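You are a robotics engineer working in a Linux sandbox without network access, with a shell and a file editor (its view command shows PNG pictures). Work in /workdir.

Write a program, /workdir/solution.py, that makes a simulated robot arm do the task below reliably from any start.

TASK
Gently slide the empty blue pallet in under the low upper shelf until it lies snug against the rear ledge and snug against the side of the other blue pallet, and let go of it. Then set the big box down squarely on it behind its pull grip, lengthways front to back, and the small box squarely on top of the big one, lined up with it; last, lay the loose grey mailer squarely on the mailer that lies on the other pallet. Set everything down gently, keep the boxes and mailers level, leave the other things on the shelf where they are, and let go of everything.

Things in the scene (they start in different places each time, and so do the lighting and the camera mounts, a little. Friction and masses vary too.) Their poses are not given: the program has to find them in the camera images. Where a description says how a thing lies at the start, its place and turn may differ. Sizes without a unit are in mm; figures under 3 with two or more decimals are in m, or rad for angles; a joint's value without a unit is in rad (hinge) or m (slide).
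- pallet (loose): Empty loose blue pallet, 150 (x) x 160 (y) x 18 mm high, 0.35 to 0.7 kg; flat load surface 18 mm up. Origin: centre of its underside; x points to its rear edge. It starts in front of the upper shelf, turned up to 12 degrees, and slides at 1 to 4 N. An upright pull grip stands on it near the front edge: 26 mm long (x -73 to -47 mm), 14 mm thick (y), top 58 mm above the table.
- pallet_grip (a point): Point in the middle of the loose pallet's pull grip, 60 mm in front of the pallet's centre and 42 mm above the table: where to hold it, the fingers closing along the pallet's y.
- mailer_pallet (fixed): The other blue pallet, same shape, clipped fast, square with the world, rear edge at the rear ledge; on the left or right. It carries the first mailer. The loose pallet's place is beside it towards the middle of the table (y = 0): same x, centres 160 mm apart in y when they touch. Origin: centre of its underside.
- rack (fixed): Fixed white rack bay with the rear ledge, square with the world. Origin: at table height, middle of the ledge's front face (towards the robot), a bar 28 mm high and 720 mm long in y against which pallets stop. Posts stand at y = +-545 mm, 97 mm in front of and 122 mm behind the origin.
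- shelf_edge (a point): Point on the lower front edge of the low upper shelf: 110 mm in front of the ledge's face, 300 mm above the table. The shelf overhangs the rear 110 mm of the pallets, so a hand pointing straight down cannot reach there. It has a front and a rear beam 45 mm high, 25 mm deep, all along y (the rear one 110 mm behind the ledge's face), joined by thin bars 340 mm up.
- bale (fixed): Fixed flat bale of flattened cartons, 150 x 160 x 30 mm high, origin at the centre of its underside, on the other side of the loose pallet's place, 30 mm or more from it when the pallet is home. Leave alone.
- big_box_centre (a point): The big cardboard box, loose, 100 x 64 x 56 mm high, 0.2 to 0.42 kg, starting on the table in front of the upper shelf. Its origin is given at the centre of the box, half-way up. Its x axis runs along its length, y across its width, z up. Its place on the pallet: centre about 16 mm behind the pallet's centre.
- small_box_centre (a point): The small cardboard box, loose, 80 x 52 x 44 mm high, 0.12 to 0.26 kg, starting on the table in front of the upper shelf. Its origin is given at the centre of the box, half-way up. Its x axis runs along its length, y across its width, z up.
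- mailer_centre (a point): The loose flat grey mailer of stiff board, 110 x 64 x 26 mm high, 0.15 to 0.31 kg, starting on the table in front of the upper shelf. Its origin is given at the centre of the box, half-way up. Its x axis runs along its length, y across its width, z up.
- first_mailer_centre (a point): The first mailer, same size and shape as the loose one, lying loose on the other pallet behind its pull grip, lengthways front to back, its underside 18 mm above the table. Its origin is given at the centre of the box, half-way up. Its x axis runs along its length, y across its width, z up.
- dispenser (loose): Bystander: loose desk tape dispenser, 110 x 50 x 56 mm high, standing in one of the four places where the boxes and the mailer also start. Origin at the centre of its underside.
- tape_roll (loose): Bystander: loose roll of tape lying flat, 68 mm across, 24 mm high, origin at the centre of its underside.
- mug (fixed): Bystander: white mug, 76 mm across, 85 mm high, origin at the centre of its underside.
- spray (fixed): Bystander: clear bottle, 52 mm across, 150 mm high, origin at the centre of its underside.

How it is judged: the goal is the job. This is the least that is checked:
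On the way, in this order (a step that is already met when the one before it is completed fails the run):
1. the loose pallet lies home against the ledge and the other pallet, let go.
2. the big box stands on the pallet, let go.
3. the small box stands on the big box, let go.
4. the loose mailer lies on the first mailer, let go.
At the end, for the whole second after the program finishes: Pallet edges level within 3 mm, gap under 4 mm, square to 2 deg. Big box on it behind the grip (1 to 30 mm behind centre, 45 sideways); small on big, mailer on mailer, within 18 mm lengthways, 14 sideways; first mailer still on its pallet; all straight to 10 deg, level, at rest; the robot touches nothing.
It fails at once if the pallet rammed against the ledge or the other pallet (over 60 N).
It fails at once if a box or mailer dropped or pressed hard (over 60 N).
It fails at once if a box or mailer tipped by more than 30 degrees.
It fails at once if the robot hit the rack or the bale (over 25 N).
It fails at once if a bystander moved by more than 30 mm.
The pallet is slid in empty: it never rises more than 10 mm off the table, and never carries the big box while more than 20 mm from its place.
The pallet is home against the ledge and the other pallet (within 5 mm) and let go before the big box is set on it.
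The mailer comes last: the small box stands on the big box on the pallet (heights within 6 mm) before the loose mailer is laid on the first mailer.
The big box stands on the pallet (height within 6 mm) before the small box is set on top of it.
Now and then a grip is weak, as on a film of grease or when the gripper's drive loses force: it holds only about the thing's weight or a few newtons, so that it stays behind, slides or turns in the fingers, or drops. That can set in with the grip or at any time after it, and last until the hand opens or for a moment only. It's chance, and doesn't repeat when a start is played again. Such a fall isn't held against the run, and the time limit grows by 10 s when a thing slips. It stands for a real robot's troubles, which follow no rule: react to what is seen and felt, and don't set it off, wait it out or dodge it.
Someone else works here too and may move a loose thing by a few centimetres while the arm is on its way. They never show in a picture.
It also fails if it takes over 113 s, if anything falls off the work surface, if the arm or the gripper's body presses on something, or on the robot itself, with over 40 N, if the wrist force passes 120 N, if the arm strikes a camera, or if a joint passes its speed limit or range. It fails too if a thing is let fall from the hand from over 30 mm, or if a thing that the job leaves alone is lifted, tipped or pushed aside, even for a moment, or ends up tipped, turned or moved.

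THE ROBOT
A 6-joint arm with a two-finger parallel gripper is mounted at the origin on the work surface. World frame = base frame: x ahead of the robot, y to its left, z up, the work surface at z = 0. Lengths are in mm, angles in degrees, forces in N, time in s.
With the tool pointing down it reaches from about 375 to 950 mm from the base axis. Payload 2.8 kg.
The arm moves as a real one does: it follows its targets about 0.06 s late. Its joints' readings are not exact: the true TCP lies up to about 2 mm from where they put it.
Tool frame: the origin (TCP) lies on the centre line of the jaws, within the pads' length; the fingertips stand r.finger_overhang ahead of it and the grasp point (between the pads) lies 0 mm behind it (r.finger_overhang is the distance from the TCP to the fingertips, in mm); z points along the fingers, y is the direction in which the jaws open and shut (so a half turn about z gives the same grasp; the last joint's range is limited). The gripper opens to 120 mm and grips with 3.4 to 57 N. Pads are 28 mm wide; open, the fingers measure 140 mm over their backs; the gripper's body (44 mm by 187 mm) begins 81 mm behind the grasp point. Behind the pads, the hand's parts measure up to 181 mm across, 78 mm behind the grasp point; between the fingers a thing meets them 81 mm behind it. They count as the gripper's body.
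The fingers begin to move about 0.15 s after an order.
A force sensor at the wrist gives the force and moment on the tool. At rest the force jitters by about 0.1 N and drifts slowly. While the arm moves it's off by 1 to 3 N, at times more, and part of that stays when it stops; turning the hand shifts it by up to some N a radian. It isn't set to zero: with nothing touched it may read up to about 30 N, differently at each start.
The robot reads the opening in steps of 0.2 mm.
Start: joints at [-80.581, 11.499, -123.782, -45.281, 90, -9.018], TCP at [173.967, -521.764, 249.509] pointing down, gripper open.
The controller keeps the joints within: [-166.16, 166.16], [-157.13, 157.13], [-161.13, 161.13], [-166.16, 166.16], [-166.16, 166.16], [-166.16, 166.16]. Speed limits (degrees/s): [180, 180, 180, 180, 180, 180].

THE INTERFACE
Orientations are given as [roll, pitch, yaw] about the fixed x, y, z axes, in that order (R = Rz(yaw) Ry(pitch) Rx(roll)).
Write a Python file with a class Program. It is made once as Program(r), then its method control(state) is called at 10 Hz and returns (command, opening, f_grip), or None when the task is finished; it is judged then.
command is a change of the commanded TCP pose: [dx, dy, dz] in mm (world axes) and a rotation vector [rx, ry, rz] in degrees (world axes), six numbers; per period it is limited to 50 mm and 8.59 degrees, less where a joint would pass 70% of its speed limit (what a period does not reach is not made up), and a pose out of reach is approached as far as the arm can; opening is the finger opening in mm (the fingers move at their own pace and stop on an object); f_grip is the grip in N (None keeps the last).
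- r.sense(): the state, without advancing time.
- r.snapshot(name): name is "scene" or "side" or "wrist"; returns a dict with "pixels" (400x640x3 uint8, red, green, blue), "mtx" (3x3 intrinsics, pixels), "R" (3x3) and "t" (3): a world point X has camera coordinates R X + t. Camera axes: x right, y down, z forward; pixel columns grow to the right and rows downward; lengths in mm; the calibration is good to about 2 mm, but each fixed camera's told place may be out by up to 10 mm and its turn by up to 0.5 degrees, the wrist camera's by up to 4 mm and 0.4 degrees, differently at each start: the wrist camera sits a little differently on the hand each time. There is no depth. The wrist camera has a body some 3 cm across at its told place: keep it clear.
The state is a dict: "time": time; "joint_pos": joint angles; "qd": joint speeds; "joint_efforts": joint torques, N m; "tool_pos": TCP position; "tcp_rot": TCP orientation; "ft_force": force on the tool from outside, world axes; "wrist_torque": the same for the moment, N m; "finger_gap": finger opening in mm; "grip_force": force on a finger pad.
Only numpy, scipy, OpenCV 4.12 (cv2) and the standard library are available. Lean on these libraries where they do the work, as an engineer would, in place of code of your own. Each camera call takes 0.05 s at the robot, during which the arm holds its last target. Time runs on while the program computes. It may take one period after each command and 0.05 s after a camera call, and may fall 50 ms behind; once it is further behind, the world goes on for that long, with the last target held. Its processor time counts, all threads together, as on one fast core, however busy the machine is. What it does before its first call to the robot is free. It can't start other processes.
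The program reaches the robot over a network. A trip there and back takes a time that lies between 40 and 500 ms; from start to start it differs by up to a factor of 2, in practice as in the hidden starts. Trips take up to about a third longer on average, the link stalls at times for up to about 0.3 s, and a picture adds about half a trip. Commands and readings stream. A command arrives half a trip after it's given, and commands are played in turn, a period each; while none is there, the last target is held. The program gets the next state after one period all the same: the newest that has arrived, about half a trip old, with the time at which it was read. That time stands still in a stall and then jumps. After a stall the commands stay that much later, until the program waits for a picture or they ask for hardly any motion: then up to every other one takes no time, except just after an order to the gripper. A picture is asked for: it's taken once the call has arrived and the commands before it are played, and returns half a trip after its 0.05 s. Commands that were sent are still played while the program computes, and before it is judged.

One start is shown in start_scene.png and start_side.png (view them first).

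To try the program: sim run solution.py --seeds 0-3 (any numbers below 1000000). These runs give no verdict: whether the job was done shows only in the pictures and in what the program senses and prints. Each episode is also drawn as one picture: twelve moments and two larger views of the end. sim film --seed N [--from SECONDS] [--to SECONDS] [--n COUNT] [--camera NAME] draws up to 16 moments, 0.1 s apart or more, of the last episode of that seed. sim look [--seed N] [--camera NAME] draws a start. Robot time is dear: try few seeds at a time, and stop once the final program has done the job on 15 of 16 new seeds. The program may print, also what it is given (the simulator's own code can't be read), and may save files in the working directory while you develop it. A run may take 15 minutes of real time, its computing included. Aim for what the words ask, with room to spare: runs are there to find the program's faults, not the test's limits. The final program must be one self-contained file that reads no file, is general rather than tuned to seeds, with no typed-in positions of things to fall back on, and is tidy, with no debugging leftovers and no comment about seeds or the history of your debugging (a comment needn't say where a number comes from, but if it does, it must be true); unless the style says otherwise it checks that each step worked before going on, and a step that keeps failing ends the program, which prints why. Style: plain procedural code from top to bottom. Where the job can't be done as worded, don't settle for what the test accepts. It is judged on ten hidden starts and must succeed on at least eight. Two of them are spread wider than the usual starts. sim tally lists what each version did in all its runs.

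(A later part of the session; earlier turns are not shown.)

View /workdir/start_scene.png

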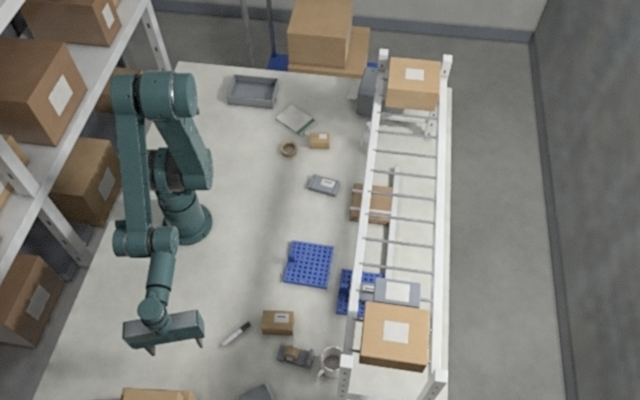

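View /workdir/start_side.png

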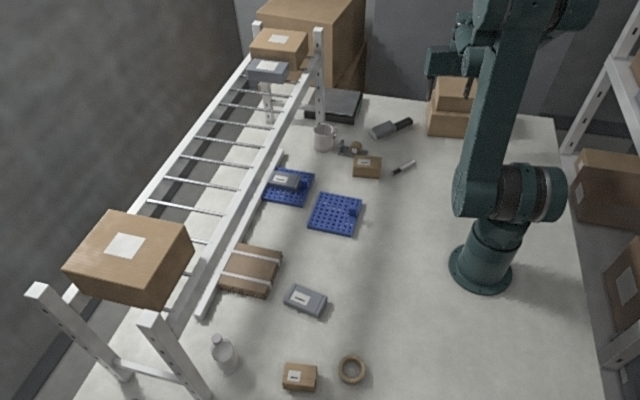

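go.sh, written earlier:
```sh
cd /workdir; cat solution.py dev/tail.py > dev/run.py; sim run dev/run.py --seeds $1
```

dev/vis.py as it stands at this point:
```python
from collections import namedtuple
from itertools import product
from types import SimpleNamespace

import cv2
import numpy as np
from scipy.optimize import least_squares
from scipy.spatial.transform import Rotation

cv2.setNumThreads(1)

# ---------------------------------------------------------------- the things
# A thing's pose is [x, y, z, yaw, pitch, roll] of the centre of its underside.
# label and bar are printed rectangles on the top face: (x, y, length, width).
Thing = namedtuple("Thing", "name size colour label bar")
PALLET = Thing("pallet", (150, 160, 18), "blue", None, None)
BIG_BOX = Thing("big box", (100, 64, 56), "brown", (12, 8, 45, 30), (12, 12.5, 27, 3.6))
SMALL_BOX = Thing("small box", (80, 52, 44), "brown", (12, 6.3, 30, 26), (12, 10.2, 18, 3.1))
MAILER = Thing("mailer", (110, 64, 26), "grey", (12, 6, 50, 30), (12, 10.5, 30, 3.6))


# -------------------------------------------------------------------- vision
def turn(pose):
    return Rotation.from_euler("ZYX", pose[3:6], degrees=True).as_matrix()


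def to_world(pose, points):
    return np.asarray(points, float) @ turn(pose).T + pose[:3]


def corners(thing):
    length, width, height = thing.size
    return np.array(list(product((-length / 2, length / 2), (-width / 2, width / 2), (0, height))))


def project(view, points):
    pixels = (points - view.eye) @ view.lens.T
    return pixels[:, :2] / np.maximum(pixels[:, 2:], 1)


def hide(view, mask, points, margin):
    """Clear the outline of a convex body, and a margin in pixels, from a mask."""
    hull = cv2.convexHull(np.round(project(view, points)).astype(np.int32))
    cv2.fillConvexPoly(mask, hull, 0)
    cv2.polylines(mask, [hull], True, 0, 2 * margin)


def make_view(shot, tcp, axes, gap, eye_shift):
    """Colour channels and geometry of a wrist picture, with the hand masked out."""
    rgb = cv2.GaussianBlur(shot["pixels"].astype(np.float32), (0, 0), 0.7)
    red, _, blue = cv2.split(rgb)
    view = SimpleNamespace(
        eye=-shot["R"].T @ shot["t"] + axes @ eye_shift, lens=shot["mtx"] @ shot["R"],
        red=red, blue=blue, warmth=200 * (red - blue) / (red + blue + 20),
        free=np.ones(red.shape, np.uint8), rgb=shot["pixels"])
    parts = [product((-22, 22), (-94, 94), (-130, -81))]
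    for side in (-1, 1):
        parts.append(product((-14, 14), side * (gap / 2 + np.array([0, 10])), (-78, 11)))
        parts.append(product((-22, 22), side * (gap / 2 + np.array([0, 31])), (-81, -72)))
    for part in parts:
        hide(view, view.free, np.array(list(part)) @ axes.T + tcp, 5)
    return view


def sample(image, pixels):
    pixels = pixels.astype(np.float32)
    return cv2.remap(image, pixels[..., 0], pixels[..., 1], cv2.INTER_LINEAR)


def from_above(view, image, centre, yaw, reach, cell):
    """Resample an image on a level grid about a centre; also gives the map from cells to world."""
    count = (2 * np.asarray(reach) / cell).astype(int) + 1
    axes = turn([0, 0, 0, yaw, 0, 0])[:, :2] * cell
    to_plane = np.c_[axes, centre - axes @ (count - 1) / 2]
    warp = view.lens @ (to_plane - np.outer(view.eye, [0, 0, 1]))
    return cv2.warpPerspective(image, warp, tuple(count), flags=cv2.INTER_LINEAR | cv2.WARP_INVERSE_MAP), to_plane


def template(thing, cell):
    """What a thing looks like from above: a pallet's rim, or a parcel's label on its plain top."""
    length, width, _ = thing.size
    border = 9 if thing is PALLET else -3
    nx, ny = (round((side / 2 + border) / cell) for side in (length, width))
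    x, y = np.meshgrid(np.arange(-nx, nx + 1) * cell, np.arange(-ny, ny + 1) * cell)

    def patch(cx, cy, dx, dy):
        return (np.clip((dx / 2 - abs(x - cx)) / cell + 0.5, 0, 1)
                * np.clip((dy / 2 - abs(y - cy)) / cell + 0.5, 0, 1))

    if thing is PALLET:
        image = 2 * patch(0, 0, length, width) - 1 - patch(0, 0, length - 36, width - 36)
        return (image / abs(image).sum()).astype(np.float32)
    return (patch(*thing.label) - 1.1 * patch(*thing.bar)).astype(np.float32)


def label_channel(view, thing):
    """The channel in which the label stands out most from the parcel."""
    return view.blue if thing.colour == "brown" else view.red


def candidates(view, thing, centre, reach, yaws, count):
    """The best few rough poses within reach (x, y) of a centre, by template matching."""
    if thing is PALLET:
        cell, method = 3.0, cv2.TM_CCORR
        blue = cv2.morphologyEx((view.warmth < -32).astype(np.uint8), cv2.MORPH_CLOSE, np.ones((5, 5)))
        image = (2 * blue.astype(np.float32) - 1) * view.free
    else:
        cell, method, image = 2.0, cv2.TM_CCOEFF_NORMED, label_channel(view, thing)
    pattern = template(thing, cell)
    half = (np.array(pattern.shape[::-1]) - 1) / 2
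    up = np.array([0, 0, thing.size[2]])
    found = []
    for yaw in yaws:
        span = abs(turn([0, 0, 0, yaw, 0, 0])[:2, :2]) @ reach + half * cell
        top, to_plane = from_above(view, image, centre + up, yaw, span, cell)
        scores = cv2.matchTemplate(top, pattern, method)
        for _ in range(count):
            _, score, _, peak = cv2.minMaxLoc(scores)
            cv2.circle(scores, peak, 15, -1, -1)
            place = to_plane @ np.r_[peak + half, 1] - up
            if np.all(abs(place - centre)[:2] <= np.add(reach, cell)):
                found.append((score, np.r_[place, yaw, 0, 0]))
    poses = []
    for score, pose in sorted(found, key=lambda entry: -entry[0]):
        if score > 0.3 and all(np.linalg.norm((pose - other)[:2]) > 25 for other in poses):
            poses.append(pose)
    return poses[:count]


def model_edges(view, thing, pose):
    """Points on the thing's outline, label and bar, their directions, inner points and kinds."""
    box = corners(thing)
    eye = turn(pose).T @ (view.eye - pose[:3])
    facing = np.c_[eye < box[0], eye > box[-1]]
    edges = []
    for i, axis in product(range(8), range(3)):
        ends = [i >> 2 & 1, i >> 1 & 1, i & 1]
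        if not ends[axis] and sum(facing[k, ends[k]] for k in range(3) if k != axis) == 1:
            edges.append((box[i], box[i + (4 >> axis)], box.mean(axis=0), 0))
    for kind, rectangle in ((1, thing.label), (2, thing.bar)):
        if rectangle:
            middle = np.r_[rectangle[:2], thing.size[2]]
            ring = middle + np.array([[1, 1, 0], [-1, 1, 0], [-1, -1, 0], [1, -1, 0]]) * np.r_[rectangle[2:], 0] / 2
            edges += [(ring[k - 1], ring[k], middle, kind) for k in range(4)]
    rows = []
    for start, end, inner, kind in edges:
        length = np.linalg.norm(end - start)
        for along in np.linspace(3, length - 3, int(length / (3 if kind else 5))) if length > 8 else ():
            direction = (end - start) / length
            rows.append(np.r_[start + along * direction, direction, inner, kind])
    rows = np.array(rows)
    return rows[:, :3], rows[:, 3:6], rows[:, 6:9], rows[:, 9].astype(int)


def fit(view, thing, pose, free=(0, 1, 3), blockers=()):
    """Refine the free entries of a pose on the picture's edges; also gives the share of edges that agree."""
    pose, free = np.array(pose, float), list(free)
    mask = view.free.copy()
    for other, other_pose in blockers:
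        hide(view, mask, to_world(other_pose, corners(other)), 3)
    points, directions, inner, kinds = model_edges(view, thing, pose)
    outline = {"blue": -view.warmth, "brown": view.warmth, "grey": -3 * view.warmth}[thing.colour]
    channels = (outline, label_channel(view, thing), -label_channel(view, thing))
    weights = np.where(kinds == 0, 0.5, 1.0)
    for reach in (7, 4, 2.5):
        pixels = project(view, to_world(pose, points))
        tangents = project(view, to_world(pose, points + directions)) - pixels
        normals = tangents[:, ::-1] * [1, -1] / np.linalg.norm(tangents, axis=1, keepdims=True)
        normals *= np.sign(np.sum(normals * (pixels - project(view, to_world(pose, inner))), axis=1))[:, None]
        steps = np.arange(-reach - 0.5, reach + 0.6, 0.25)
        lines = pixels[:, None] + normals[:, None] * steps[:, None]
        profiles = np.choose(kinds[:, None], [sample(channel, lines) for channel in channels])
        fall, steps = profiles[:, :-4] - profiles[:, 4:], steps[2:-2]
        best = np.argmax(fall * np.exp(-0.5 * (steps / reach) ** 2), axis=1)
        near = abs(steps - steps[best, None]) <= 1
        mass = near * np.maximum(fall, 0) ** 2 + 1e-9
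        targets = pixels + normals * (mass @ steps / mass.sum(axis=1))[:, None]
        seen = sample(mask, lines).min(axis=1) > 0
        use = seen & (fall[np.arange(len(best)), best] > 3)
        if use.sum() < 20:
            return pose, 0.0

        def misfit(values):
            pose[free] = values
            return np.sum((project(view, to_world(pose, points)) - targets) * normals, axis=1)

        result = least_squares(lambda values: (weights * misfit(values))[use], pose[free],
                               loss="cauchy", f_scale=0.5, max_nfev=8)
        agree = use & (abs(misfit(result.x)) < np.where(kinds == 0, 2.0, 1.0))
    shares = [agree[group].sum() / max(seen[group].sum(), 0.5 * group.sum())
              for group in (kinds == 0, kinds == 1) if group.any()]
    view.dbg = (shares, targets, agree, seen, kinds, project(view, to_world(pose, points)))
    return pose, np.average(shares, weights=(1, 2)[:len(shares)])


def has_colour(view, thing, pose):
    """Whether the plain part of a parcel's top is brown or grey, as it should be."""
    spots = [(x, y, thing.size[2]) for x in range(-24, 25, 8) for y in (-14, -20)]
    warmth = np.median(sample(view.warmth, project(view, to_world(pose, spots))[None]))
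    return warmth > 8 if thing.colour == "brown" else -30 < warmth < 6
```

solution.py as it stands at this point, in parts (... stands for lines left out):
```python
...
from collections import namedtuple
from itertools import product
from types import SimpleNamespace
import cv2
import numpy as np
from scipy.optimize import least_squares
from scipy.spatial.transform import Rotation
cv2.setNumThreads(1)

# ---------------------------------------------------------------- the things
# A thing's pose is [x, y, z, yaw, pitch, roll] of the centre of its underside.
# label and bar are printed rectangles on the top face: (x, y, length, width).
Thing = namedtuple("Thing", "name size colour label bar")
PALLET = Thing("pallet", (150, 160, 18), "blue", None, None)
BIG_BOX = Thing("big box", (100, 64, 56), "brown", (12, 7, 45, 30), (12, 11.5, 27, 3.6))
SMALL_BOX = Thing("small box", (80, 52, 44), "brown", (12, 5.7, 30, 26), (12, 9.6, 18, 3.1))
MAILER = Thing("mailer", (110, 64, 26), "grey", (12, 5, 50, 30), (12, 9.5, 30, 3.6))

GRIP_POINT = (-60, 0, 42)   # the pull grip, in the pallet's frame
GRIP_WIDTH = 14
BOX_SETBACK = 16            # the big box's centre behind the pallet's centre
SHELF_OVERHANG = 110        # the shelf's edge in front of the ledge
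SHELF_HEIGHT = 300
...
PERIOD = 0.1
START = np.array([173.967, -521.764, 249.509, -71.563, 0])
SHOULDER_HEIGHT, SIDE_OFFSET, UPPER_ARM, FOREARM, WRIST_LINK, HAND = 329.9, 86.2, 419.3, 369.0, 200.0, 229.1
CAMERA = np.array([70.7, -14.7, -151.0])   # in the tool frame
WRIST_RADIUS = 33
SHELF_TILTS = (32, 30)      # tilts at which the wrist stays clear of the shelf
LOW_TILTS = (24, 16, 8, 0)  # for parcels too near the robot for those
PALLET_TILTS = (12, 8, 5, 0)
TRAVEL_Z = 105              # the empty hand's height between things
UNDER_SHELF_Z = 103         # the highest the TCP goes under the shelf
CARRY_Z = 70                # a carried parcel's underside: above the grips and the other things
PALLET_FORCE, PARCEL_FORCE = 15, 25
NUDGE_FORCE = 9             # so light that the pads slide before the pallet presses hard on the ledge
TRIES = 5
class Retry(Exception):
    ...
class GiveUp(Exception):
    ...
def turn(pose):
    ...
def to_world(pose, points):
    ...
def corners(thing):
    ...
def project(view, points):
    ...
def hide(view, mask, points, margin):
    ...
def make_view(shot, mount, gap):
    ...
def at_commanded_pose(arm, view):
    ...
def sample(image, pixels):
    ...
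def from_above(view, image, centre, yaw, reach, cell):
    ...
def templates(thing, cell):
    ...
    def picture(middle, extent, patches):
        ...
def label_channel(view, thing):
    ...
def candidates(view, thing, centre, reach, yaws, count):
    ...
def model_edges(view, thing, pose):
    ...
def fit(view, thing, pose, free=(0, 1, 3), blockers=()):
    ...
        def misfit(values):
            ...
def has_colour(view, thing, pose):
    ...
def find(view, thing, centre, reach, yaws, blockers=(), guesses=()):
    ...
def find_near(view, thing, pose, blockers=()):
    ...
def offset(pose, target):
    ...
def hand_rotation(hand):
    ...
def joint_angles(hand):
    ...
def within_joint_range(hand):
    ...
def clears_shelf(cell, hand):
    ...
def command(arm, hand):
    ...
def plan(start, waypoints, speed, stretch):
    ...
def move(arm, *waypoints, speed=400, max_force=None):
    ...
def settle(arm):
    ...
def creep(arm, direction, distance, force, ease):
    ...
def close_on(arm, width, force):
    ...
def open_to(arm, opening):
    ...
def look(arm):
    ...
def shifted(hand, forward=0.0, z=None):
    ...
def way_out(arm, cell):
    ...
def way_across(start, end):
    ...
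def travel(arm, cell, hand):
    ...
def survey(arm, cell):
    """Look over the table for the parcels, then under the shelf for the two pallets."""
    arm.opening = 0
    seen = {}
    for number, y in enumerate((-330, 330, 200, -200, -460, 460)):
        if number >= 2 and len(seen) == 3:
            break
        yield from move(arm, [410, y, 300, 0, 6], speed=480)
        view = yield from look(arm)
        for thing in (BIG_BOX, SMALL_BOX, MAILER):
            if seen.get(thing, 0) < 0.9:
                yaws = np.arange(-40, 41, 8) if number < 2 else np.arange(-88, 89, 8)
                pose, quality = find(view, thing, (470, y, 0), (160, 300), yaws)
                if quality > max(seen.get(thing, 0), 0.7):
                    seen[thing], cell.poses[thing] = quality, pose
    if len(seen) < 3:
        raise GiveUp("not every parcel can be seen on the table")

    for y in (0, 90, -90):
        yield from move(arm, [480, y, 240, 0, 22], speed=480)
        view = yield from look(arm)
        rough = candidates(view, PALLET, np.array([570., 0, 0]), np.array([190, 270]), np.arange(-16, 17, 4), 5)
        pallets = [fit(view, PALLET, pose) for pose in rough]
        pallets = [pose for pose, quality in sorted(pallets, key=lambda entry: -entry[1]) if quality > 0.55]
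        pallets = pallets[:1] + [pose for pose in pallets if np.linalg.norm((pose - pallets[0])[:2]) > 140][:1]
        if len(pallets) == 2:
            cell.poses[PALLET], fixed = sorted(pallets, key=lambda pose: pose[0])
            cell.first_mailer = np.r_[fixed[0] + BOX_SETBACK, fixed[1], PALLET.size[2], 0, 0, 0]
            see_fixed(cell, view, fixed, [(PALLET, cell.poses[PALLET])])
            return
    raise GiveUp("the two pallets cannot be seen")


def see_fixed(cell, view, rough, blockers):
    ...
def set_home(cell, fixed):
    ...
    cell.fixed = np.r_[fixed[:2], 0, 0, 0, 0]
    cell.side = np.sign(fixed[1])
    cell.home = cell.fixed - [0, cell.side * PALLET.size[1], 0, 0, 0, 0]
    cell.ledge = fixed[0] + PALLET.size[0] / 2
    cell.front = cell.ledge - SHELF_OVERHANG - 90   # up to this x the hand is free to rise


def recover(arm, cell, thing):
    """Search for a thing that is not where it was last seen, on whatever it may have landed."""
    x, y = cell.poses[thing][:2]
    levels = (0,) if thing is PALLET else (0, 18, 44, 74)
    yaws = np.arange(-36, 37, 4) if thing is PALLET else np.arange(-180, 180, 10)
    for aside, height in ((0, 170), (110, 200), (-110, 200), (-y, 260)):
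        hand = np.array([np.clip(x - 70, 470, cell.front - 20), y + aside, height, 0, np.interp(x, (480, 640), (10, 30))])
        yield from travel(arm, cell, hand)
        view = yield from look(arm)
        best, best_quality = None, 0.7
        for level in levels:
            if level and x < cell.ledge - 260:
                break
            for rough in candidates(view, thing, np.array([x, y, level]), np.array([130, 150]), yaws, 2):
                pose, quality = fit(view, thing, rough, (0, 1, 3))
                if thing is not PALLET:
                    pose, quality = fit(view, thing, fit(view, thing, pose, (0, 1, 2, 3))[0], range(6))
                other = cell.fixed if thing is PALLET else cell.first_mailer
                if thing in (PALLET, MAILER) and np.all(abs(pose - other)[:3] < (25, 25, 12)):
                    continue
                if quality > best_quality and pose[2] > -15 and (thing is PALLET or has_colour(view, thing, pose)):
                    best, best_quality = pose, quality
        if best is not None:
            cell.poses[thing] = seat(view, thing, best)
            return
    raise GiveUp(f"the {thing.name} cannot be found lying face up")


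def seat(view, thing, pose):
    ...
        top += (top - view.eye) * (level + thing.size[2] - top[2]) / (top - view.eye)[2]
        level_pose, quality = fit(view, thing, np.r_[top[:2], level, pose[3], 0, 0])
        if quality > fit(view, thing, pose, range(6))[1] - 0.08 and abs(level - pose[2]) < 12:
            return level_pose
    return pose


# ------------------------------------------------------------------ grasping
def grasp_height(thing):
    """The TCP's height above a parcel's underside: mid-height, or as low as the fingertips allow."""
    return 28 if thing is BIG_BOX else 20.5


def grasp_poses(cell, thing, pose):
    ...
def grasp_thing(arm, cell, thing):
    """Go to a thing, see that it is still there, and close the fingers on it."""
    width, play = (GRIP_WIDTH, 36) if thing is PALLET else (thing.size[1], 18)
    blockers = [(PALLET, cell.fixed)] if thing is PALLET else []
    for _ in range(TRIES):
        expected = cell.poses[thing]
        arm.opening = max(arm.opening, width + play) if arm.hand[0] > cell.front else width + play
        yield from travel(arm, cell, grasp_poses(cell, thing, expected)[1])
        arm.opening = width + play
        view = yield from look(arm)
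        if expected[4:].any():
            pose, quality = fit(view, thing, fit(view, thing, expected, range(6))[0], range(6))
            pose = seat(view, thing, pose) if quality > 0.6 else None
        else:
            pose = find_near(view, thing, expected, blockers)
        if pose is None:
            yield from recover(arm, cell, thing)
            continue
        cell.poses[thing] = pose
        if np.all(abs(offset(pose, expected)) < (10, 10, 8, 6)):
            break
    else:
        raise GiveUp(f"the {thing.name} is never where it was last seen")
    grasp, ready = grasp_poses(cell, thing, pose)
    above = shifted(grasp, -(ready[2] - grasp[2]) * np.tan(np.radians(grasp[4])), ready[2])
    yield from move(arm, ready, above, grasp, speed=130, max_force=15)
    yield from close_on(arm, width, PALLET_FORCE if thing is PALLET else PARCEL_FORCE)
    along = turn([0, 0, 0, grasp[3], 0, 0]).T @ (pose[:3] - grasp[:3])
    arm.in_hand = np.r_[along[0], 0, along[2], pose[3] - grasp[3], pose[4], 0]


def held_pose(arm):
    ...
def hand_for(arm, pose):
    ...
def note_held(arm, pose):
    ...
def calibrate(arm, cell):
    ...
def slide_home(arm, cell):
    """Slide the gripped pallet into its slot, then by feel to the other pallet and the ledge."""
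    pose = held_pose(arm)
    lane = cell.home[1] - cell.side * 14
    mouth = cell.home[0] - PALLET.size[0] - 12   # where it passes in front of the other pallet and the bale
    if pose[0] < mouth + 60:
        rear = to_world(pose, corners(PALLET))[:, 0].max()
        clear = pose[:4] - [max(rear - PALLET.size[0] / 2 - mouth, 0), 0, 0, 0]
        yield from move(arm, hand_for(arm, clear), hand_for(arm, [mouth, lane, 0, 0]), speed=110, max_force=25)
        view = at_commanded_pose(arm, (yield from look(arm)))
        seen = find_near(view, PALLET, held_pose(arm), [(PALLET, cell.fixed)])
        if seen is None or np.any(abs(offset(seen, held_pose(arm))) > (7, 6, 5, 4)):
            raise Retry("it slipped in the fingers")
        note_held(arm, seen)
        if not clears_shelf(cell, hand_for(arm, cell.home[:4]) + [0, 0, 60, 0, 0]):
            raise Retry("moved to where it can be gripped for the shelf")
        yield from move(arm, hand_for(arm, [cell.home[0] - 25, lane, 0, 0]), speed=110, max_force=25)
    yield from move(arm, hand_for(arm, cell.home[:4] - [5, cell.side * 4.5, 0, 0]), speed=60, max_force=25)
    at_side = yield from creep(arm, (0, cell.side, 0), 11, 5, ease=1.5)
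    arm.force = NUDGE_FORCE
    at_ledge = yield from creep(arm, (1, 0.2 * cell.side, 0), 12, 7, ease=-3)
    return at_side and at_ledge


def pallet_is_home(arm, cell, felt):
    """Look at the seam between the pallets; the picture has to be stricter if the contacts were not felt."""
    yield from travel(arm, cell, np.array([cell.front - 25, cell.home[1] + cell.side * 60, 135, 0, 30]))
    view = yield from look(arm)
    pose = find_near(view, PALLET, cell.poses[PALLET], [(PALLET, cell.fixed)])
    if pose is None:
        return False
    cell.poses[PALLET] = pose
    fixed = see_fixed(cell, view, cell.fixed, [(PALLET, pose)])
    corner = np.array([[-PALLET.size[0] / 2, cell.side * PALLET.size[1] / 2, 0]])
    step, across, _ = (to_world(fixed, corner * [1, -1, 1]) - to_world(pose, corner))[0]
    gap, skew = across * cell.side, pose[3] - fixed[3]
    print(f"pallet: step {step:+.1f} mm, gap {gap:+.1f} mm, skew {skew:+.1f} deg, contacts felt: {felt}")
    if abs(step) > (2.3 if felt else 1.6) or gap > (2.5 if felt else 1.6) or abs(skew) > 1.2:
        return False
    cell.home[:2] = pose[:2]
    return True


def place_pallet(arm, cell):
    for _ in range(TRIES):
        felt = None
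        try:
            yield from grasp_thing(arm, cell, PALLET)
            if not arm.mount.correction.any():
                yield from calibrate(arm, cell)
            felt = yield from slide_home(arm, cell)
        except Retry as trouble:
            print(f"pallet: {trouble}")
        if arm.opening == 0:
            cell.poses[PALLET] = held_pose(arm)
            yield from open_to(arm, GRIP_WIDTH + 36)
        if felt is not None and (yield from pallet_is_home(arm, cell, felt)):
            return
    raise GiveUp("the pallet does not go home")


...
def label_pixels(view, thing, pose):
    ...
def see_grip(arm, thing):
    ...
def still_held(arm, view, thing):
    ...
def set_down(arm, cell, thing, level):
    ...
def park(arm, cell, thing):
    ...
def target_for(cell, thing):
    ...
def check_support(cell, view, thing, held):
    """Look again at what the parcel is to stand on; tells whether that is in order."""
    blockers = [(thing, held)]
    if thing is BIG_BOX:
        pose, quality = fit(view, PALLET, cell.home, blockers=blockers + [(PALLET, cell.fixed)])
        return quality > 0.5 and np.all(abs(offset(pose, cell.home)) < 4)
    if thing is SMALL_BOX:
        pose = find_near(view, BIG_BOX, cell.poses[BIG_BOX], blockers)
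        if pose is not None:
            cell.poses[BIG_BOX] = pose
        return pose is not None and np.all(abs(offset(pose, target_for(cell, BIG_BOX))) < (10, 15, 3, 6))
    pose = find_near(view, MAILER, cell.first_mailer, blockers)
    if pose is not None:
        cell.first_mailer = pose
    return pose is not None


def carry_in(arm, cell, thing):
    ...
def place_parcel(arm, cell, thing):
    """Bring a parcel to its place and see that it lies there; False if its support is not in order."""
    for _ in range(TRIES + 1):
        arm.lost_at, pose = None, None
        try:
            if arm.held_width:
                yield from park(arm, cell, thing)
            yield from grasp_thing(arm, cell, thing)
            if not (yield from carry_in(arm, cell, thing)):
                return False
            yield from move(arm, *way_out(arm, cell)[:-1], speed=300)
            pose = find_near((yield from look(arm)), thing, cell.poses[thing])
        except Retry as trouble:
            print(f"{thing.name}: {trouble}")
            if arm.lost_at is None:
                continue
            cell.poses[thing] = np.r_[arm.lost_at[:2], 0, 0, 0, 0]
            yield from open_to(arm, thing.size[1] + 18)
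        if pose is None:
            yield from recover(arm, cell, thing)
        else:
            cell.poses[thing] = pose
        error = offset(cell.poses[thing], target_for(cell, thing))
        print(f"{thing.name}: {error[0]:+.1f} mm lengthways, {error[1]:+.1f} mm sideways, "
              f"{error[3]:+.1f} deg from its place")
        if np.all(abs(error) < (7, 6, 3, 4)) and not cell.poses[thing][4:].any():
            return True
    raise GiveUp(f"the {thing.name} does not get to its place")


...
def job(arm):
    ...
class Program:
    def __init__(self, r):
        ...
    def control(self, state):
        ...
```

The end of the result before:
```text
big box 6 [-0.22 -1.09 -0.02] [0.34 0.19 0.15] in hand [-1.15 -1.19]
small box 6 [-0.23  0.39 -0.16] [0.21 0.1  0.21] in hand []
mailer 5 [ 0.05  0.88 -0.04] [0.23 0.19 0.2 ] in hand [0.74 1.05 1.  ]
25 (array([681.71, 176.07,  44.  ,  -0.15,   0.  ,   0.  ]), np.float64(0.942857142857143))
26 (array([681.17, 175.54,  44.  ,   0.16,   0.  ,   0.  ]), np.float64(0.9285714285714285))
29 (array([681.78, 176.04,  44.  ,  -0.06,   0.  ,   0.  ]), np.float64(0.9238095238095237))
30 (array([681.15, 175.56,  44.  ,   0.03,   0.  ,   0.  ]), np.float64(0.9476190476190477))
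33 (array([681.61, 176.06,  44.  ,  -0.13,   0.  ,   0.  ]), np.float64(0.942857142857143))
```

```bash
cd /workdir; python3 - <<'E'
exec(open('dev/ed.py').read())
rep("(12, 7, 45, 30), (12, 11.5,","(12, 6, 45, 30), (12, 10.5,");rep("(12, 5.7, 30, 26), (12, 9.6,","(12, 6, 30, 26), (12, 9.9,");rep("(12, 5, 50, 30), (12, 9.5,","(12, 6, 50, 30), (12, 10.5,")
sub("def recover","# ------------------------------------------------------------------ grasping",'''def levels_near(cell, thing, pose):
    """The heights of the surfaces on which a thing may lie about there."""
    if thing is PALLET:
        return (0,)
    return (0, 18, 30, 44, 74) if pose[0] > cell.ledge - 260 else (0, 26, 44, 56)


def is_twin(cell, thing, pose):
    """Whether a pose is that of the fixed pallet or the first mailer, not of the loose one."""
    twin = {PALLET: cell.fixed, MAILER: cell.first_mailer}.get(thing)
    return twin is not None and np.all(abs(pose - twin)[:3] < (28, 28, 20))


def seat(cell, view, thing, rough):
    """Fit a thing that may lie level on any surface, or lean on something; also gives the quality."""
    top = to_world(rough, [(0, 0, thing.size[2])])[0]
    fits = []
    for level in levels_near(cell, thing, rough):
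        along_ray = top + (top - view.eye) * (level + thing.size[2] - top[2]) / (top - view.eye)[2]
        fits.append(fit(view, thing, np.r_[along_ray[:2], level, rough[3], 0, 0]))
    pose, quality = max(fits, key=lambda entry: entry[1])
    if thing is not PALLET and 0.4 < quality < 0.85:
        for start in (pose, rough):
            leaning, leaning_quality = fit(view, thing, fit(view, thing, start, range(6))[0], range(6))
            if leaning_quality > quality + 0.12 and to_world(leaning, corners(thing))[:, 2].min() > -8:
                return leaning, leaning_quality
    return pose, quality


def recover(arm, cell, thing):
    """Search for a thing that is not where it was last seen."""
    last = cell.poses[thing]
    yaws = np.arange(-36, 37, 4) if thing is PALLET else np.arange(-180, 180, 10)
    centre = np.r_[last[:2], 0 if thing is PALLET else max(last[2], 20)]
    for aside, height in ((0, 160), (110, 200), (-110, 200), (-last[1] / 2, 260)):
        x, tilt = np.clip(last[0] - 60, 470, cell.front - 15), np.interp(last[0], (480, 640), (10, 30))
        yield from travel(arm, cell, np.array([x, last[1] + aside, height, 0, tilt]))
        view = yield from look(arm)
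        fits = [seat(cell, view, thing, rough) for rough in candidates(view, thing, centre, np.array([150, 170]), yaws, 3)]
        fits = [(pose, quality) for pose, quality in fits
                if quality > 0.72 and has_colour(view, thing, pose) and not is_twin(cell, thing, pose)]
        if fits:
            cell.poses[thing] = max(fits, key=lambda entry: entry[1])[0]
            return
    raise GiveUp(f"the {thing.name} cannot be found lying face up")


def see_again(cell, view, thing):
    """Update a thing's pose from a close picture; tells whether it was there."""
    last = cell.poses[thing]
    blockers = [(PALLET, cell.fixed)] if thing is PALLET else []
    level = np.r_[last[:4], 0, 0]
    pose, quality = find(view, thing, level, (50, 50), last[3] + np.arange(-24, 25, 4), blockers, [level])
    if thing is not PALLET and (quality < 0.8 or last[4:].any()):
        pose, quality = seat(cell, view, thing, last if pose is None or last[4:].any() else pose)
    if quality < 0.65 or not has_colour(view, thing, pose) or is_twin(cell, thing, pose):
        return False
    cell.poses[thing] = pose
    return True


''')
sub("        view = yield from look(arm)\n        if expected[4:]","    else:\n        raise GiveUp(f\"the {thing.name} is never",'''        if not see_again(cell, (yield from look(arm)), thing):
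            yield from recover(arm, cell, thing)
        elif np.all(abs(offset(cell.poses[thing], expected)) < (10, 10, 8, 6)):
            break
''')
rep('''    blockers = [(PALLET, cell.fixed)] if thing is PALLET else []
    for _ in range(TRIES):
        expected''','''    for _ in range(TRIES):
        expected''')
rep('''    grasp, ready = grasp_poses(cell, thing, pose)
''','''    pose = cell.poses[thing]
    grasp, ready = grasp_poses(cell, thing, pose)
''')
sub('''    """Look at the seam''',"    fixed = see_fixed",'''    """Look down on the seam between the pallets; the test is stricter if the contacts were not felt."""
    above = np.array([cell.home[0] - 88, cell.home[1] + cell.side * PALLET.size[1] / 2, 98, 0, max(PALLET_TILTS)])
    yield from move(arm, shifted(arm.hand, z=above[2]), above, speed=300)
    view = yield from look(arm)
    if not see_again(cell, view, PALLET):
        return False
    pose = cell.poses[PALLET]
''')
rep("cell.home[:4] - [5, cell.side * 4.5, 0, 0]","cell.home[:4] - [6, cell.side * 4.5, 0, 0]")
rep("(1, 0.2 * cell.side, 0), 12,","(1, 0.2 * cell.side, 0), 13,")
rep("np.all(abs(offset(pose, cell.home)) < 4)","np.all(abs(offset(pose, cell.home)) < 7)")
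sub("        arm.lost_at, pose = None, None","        error = offset(cell.poses[thing], target_for",'''        arm.lost_at, seen = None, False
        try:
            if arm.held_width:
                yield from park(arm, cell, thing)
            yield from grasp_thing(arm, cell, thing)
            if not (yield from carry_in(arm, cell, thing)):
                return False
            out = way_out(arm, cell)
            yield from move(arm, *out[:-1], shifted(out[-1], -15, cell.poses[thing][2] + 80), speed=300)
            seen = see_again(cell, (yield from look(arm)), thing)
        except Retry as trouble:
            print(f"{thing.name}: {trouble}")
            if arm.lost_at is None:
                continue
            cell.poses[thing] = np.r_[arm.lost_at[:2], 0, 0, 0, 0]
            yield from open_to(arm, thing.size[1] + 18)
        if not seen:
            yield from recover(arm, cell, thing)
''')
rep("shifted(out[-1], -15, cell.poses[thing][2] + 80)","shifted(out[-1], -15, max(TRAVEL_Z, cell.poses[thing][2] + 75))")
save()
E
bash dev/go.sh 6-11
```

```text
seed 6: ran (84.4 s, 0.72 s of it while the program computed)
  peaks (forces smoothed over 0.04 s; joint_speed as a share of its limit): {'wrist_N': 20.31, 'joint_speed': 0.61}
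  printed:
    dev/log_502798299.pkl
    pallet: step +0.1 mm, gap -0.3 mm, skew +0.0 deg, contacts felt: True
    big box: it needs another grip to go under the shelf
    big box: +0.1 mm lengthways, -0.2 mm sideways, -0.4 deg from its place
    small box: +0.0 mm lengthways, +0.2 mm sideways, -1.6 deg from its place
    mailer: it slipped on lifting
    mailer: +0.0 mm lengthways, -0.1 mm sideways, +0.0 deg from its place
    done after 83 s
    minJ3 -158.7 minJ4 -160.2 corr [-0.3 -1.6  1.3]
seed 7: ran (72.58 s, 1.17 s of it while the program computed)
  peaks (forces smoothed over 0.04 s; joint_speed as a share of its limit): {'wrist_N': 16.9, 'joint_speed': 0.52}
  printed:
    dev/log_502750753.pkl
    pallet: step -0.1 mm, gap -0.0 mm, skew +0.1 deg, contacts felt: True
    big box: +0.2 mm lengthways, -0.2 mm sideways, +0.0 deg from its place
    small box: it left the fingers
    small box: -185.9 mm lengthways, +439.3 mm sideways, +4.4 deg from its place
    small box: +0.2 mm lengthways, -0.2 mm sideways, +0.2 deg from its place
    mailer: +0.9 mm lengthways, -0.1 mm sideways, +0.3 deg from its place
    done after 71 s
    minJ3 -155.4 minJ4 -162.9 corr [ 0.1  0.5 -0.5]
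seed 8: ran (84.27 s, 1.28 s of it while the program computed)
  peaks (forces smoothed over 0.04 s; joint_speed as a share of its limit): {'wrist_N': 19.54, 'joint_speed': 0.51}; upsets: ['pallet was moved 16 mm at 7.6 s']
  printed:
    dev/log_502585323.pkl
    pallet: step +2.9 mm, gap -0.0 mm, skew -0.0 deg, contacts felt: False
    pallet: step +0.3 mm, gap -0.0 mm, skew -0.1 deg, contacts felt: True
    big box: -0.1 mm lengthways, -1.4 mm sideways, -0.4 deg from its place
    small box: -0.7 mm lengthways, -0.9 mm sideways, -1.0 deg from its place
    mailer: it left the fingers
    mailer: -299.8 mm lengthways, +596.8 mm sideways, -7.3 deg from its place
    mailer: -0.3 mm lengthways, -1.2 mm sideways, -0.3 deg from its place
    done after 83 s
    minJ3 -157.4 minJ4 -155.9 corr [ 0.1  0.7 -0.6]
seed 9: ran (66.6 s, 0.99 s of it while the program computed)
  peaks (forces smoothed over 0.04 s; joint_speed as a share of its limit): {'wrist_N': 18.42, 'joint_speed': 0.4}; upsets: ['pallet was moved 22 mm at 7.6 s']
  printed:
    dev/log_505180476.pkl
    pallet: step +0.1 mm, gap -0.4 mm, skew +0.2 deg, contacts felt: True
    big box: +1.0 mm lengthways, -0.5 mm sideways, -0.3 deg from its place
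    small box: +1.3 mm lengthways, -0.2 mm sideways, -1.1 deg from its place
    mailer: +1.2 mm lengthways, -0.5 mm sideways, -0.0 deg from its place
    done after 65 s
    minJ3 -158.1 minJ4 -158.7 corr [-0.1 -2.4  0.3]
seed 10: ran (69.5 s, 0.54 s of it while the program computed)
  peaks (forces smoothed over 0.04 s; joint_speed as a share of its limit): {'wrist_N': 20.75, 'joint_speed': 0.51}
  printed:
    dev/log_568841849.pkl
    pallet: step +0.1 mm, gap -0.0 mm, skew -0.1 deg, contacts felt: True
    big box: +0.1 mm lengthways, -0.2 mm sideways, -0.3 deg from its place
    small box: +0.3 mm lengthways, -0.0 mm sideways, -0.9 deg from its place
    mailer: -0.1 mm lengthways, -0.1 mm sideways, -0.1 deg from its place
    done after 68 s
    minJ3 -157.1 minJ4 -153.1 corr [ 0.8  2.2 -3.6]
seed 11: ran (70.67 s, 0.53 s of it while the program computed)
  peaks (forces smoothed over 0.04 s; joint_speed as a share of its limit): {'wrist_N': 17.06, 'joint_speed': 0.4}
  printed:
    dev/log_584726823.pkl
    pallet: step -0.0 mm, gap +0.3 mm, skew +0.1 deg, contacts felt: True
    big box: +0.1 mm lengthways, -1.0 mm sideways, -0.3 deg from its place
    small box: +0.1 mm lengthways, -0.5 mm sideways, -1.3 deg from its place
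    mailer: +0.5 mm lengthways, -0.8 mm sideways, -0.3 deg from its place
    done after 69 s
    minJ3 -157.4 minJ4 -160.2 corr [ 0.7 -2.1 -3.3]
seed 6 drawn, picture: /workdir/pics/film_23_6.png
seed 7 drawn, picture: /workdir/pics/film_23_7.png
seed 8 drawn, picture: /workdir/pics/film_23_8.png
seed 9 drawn, picture: /workdir/pics/film_23_9.png
seed 10 drawn, picture: /workdir/pics/film_23_10.png
seed 11 drawn, picture: /workdir/pics/film_23_11.png
6 run
```

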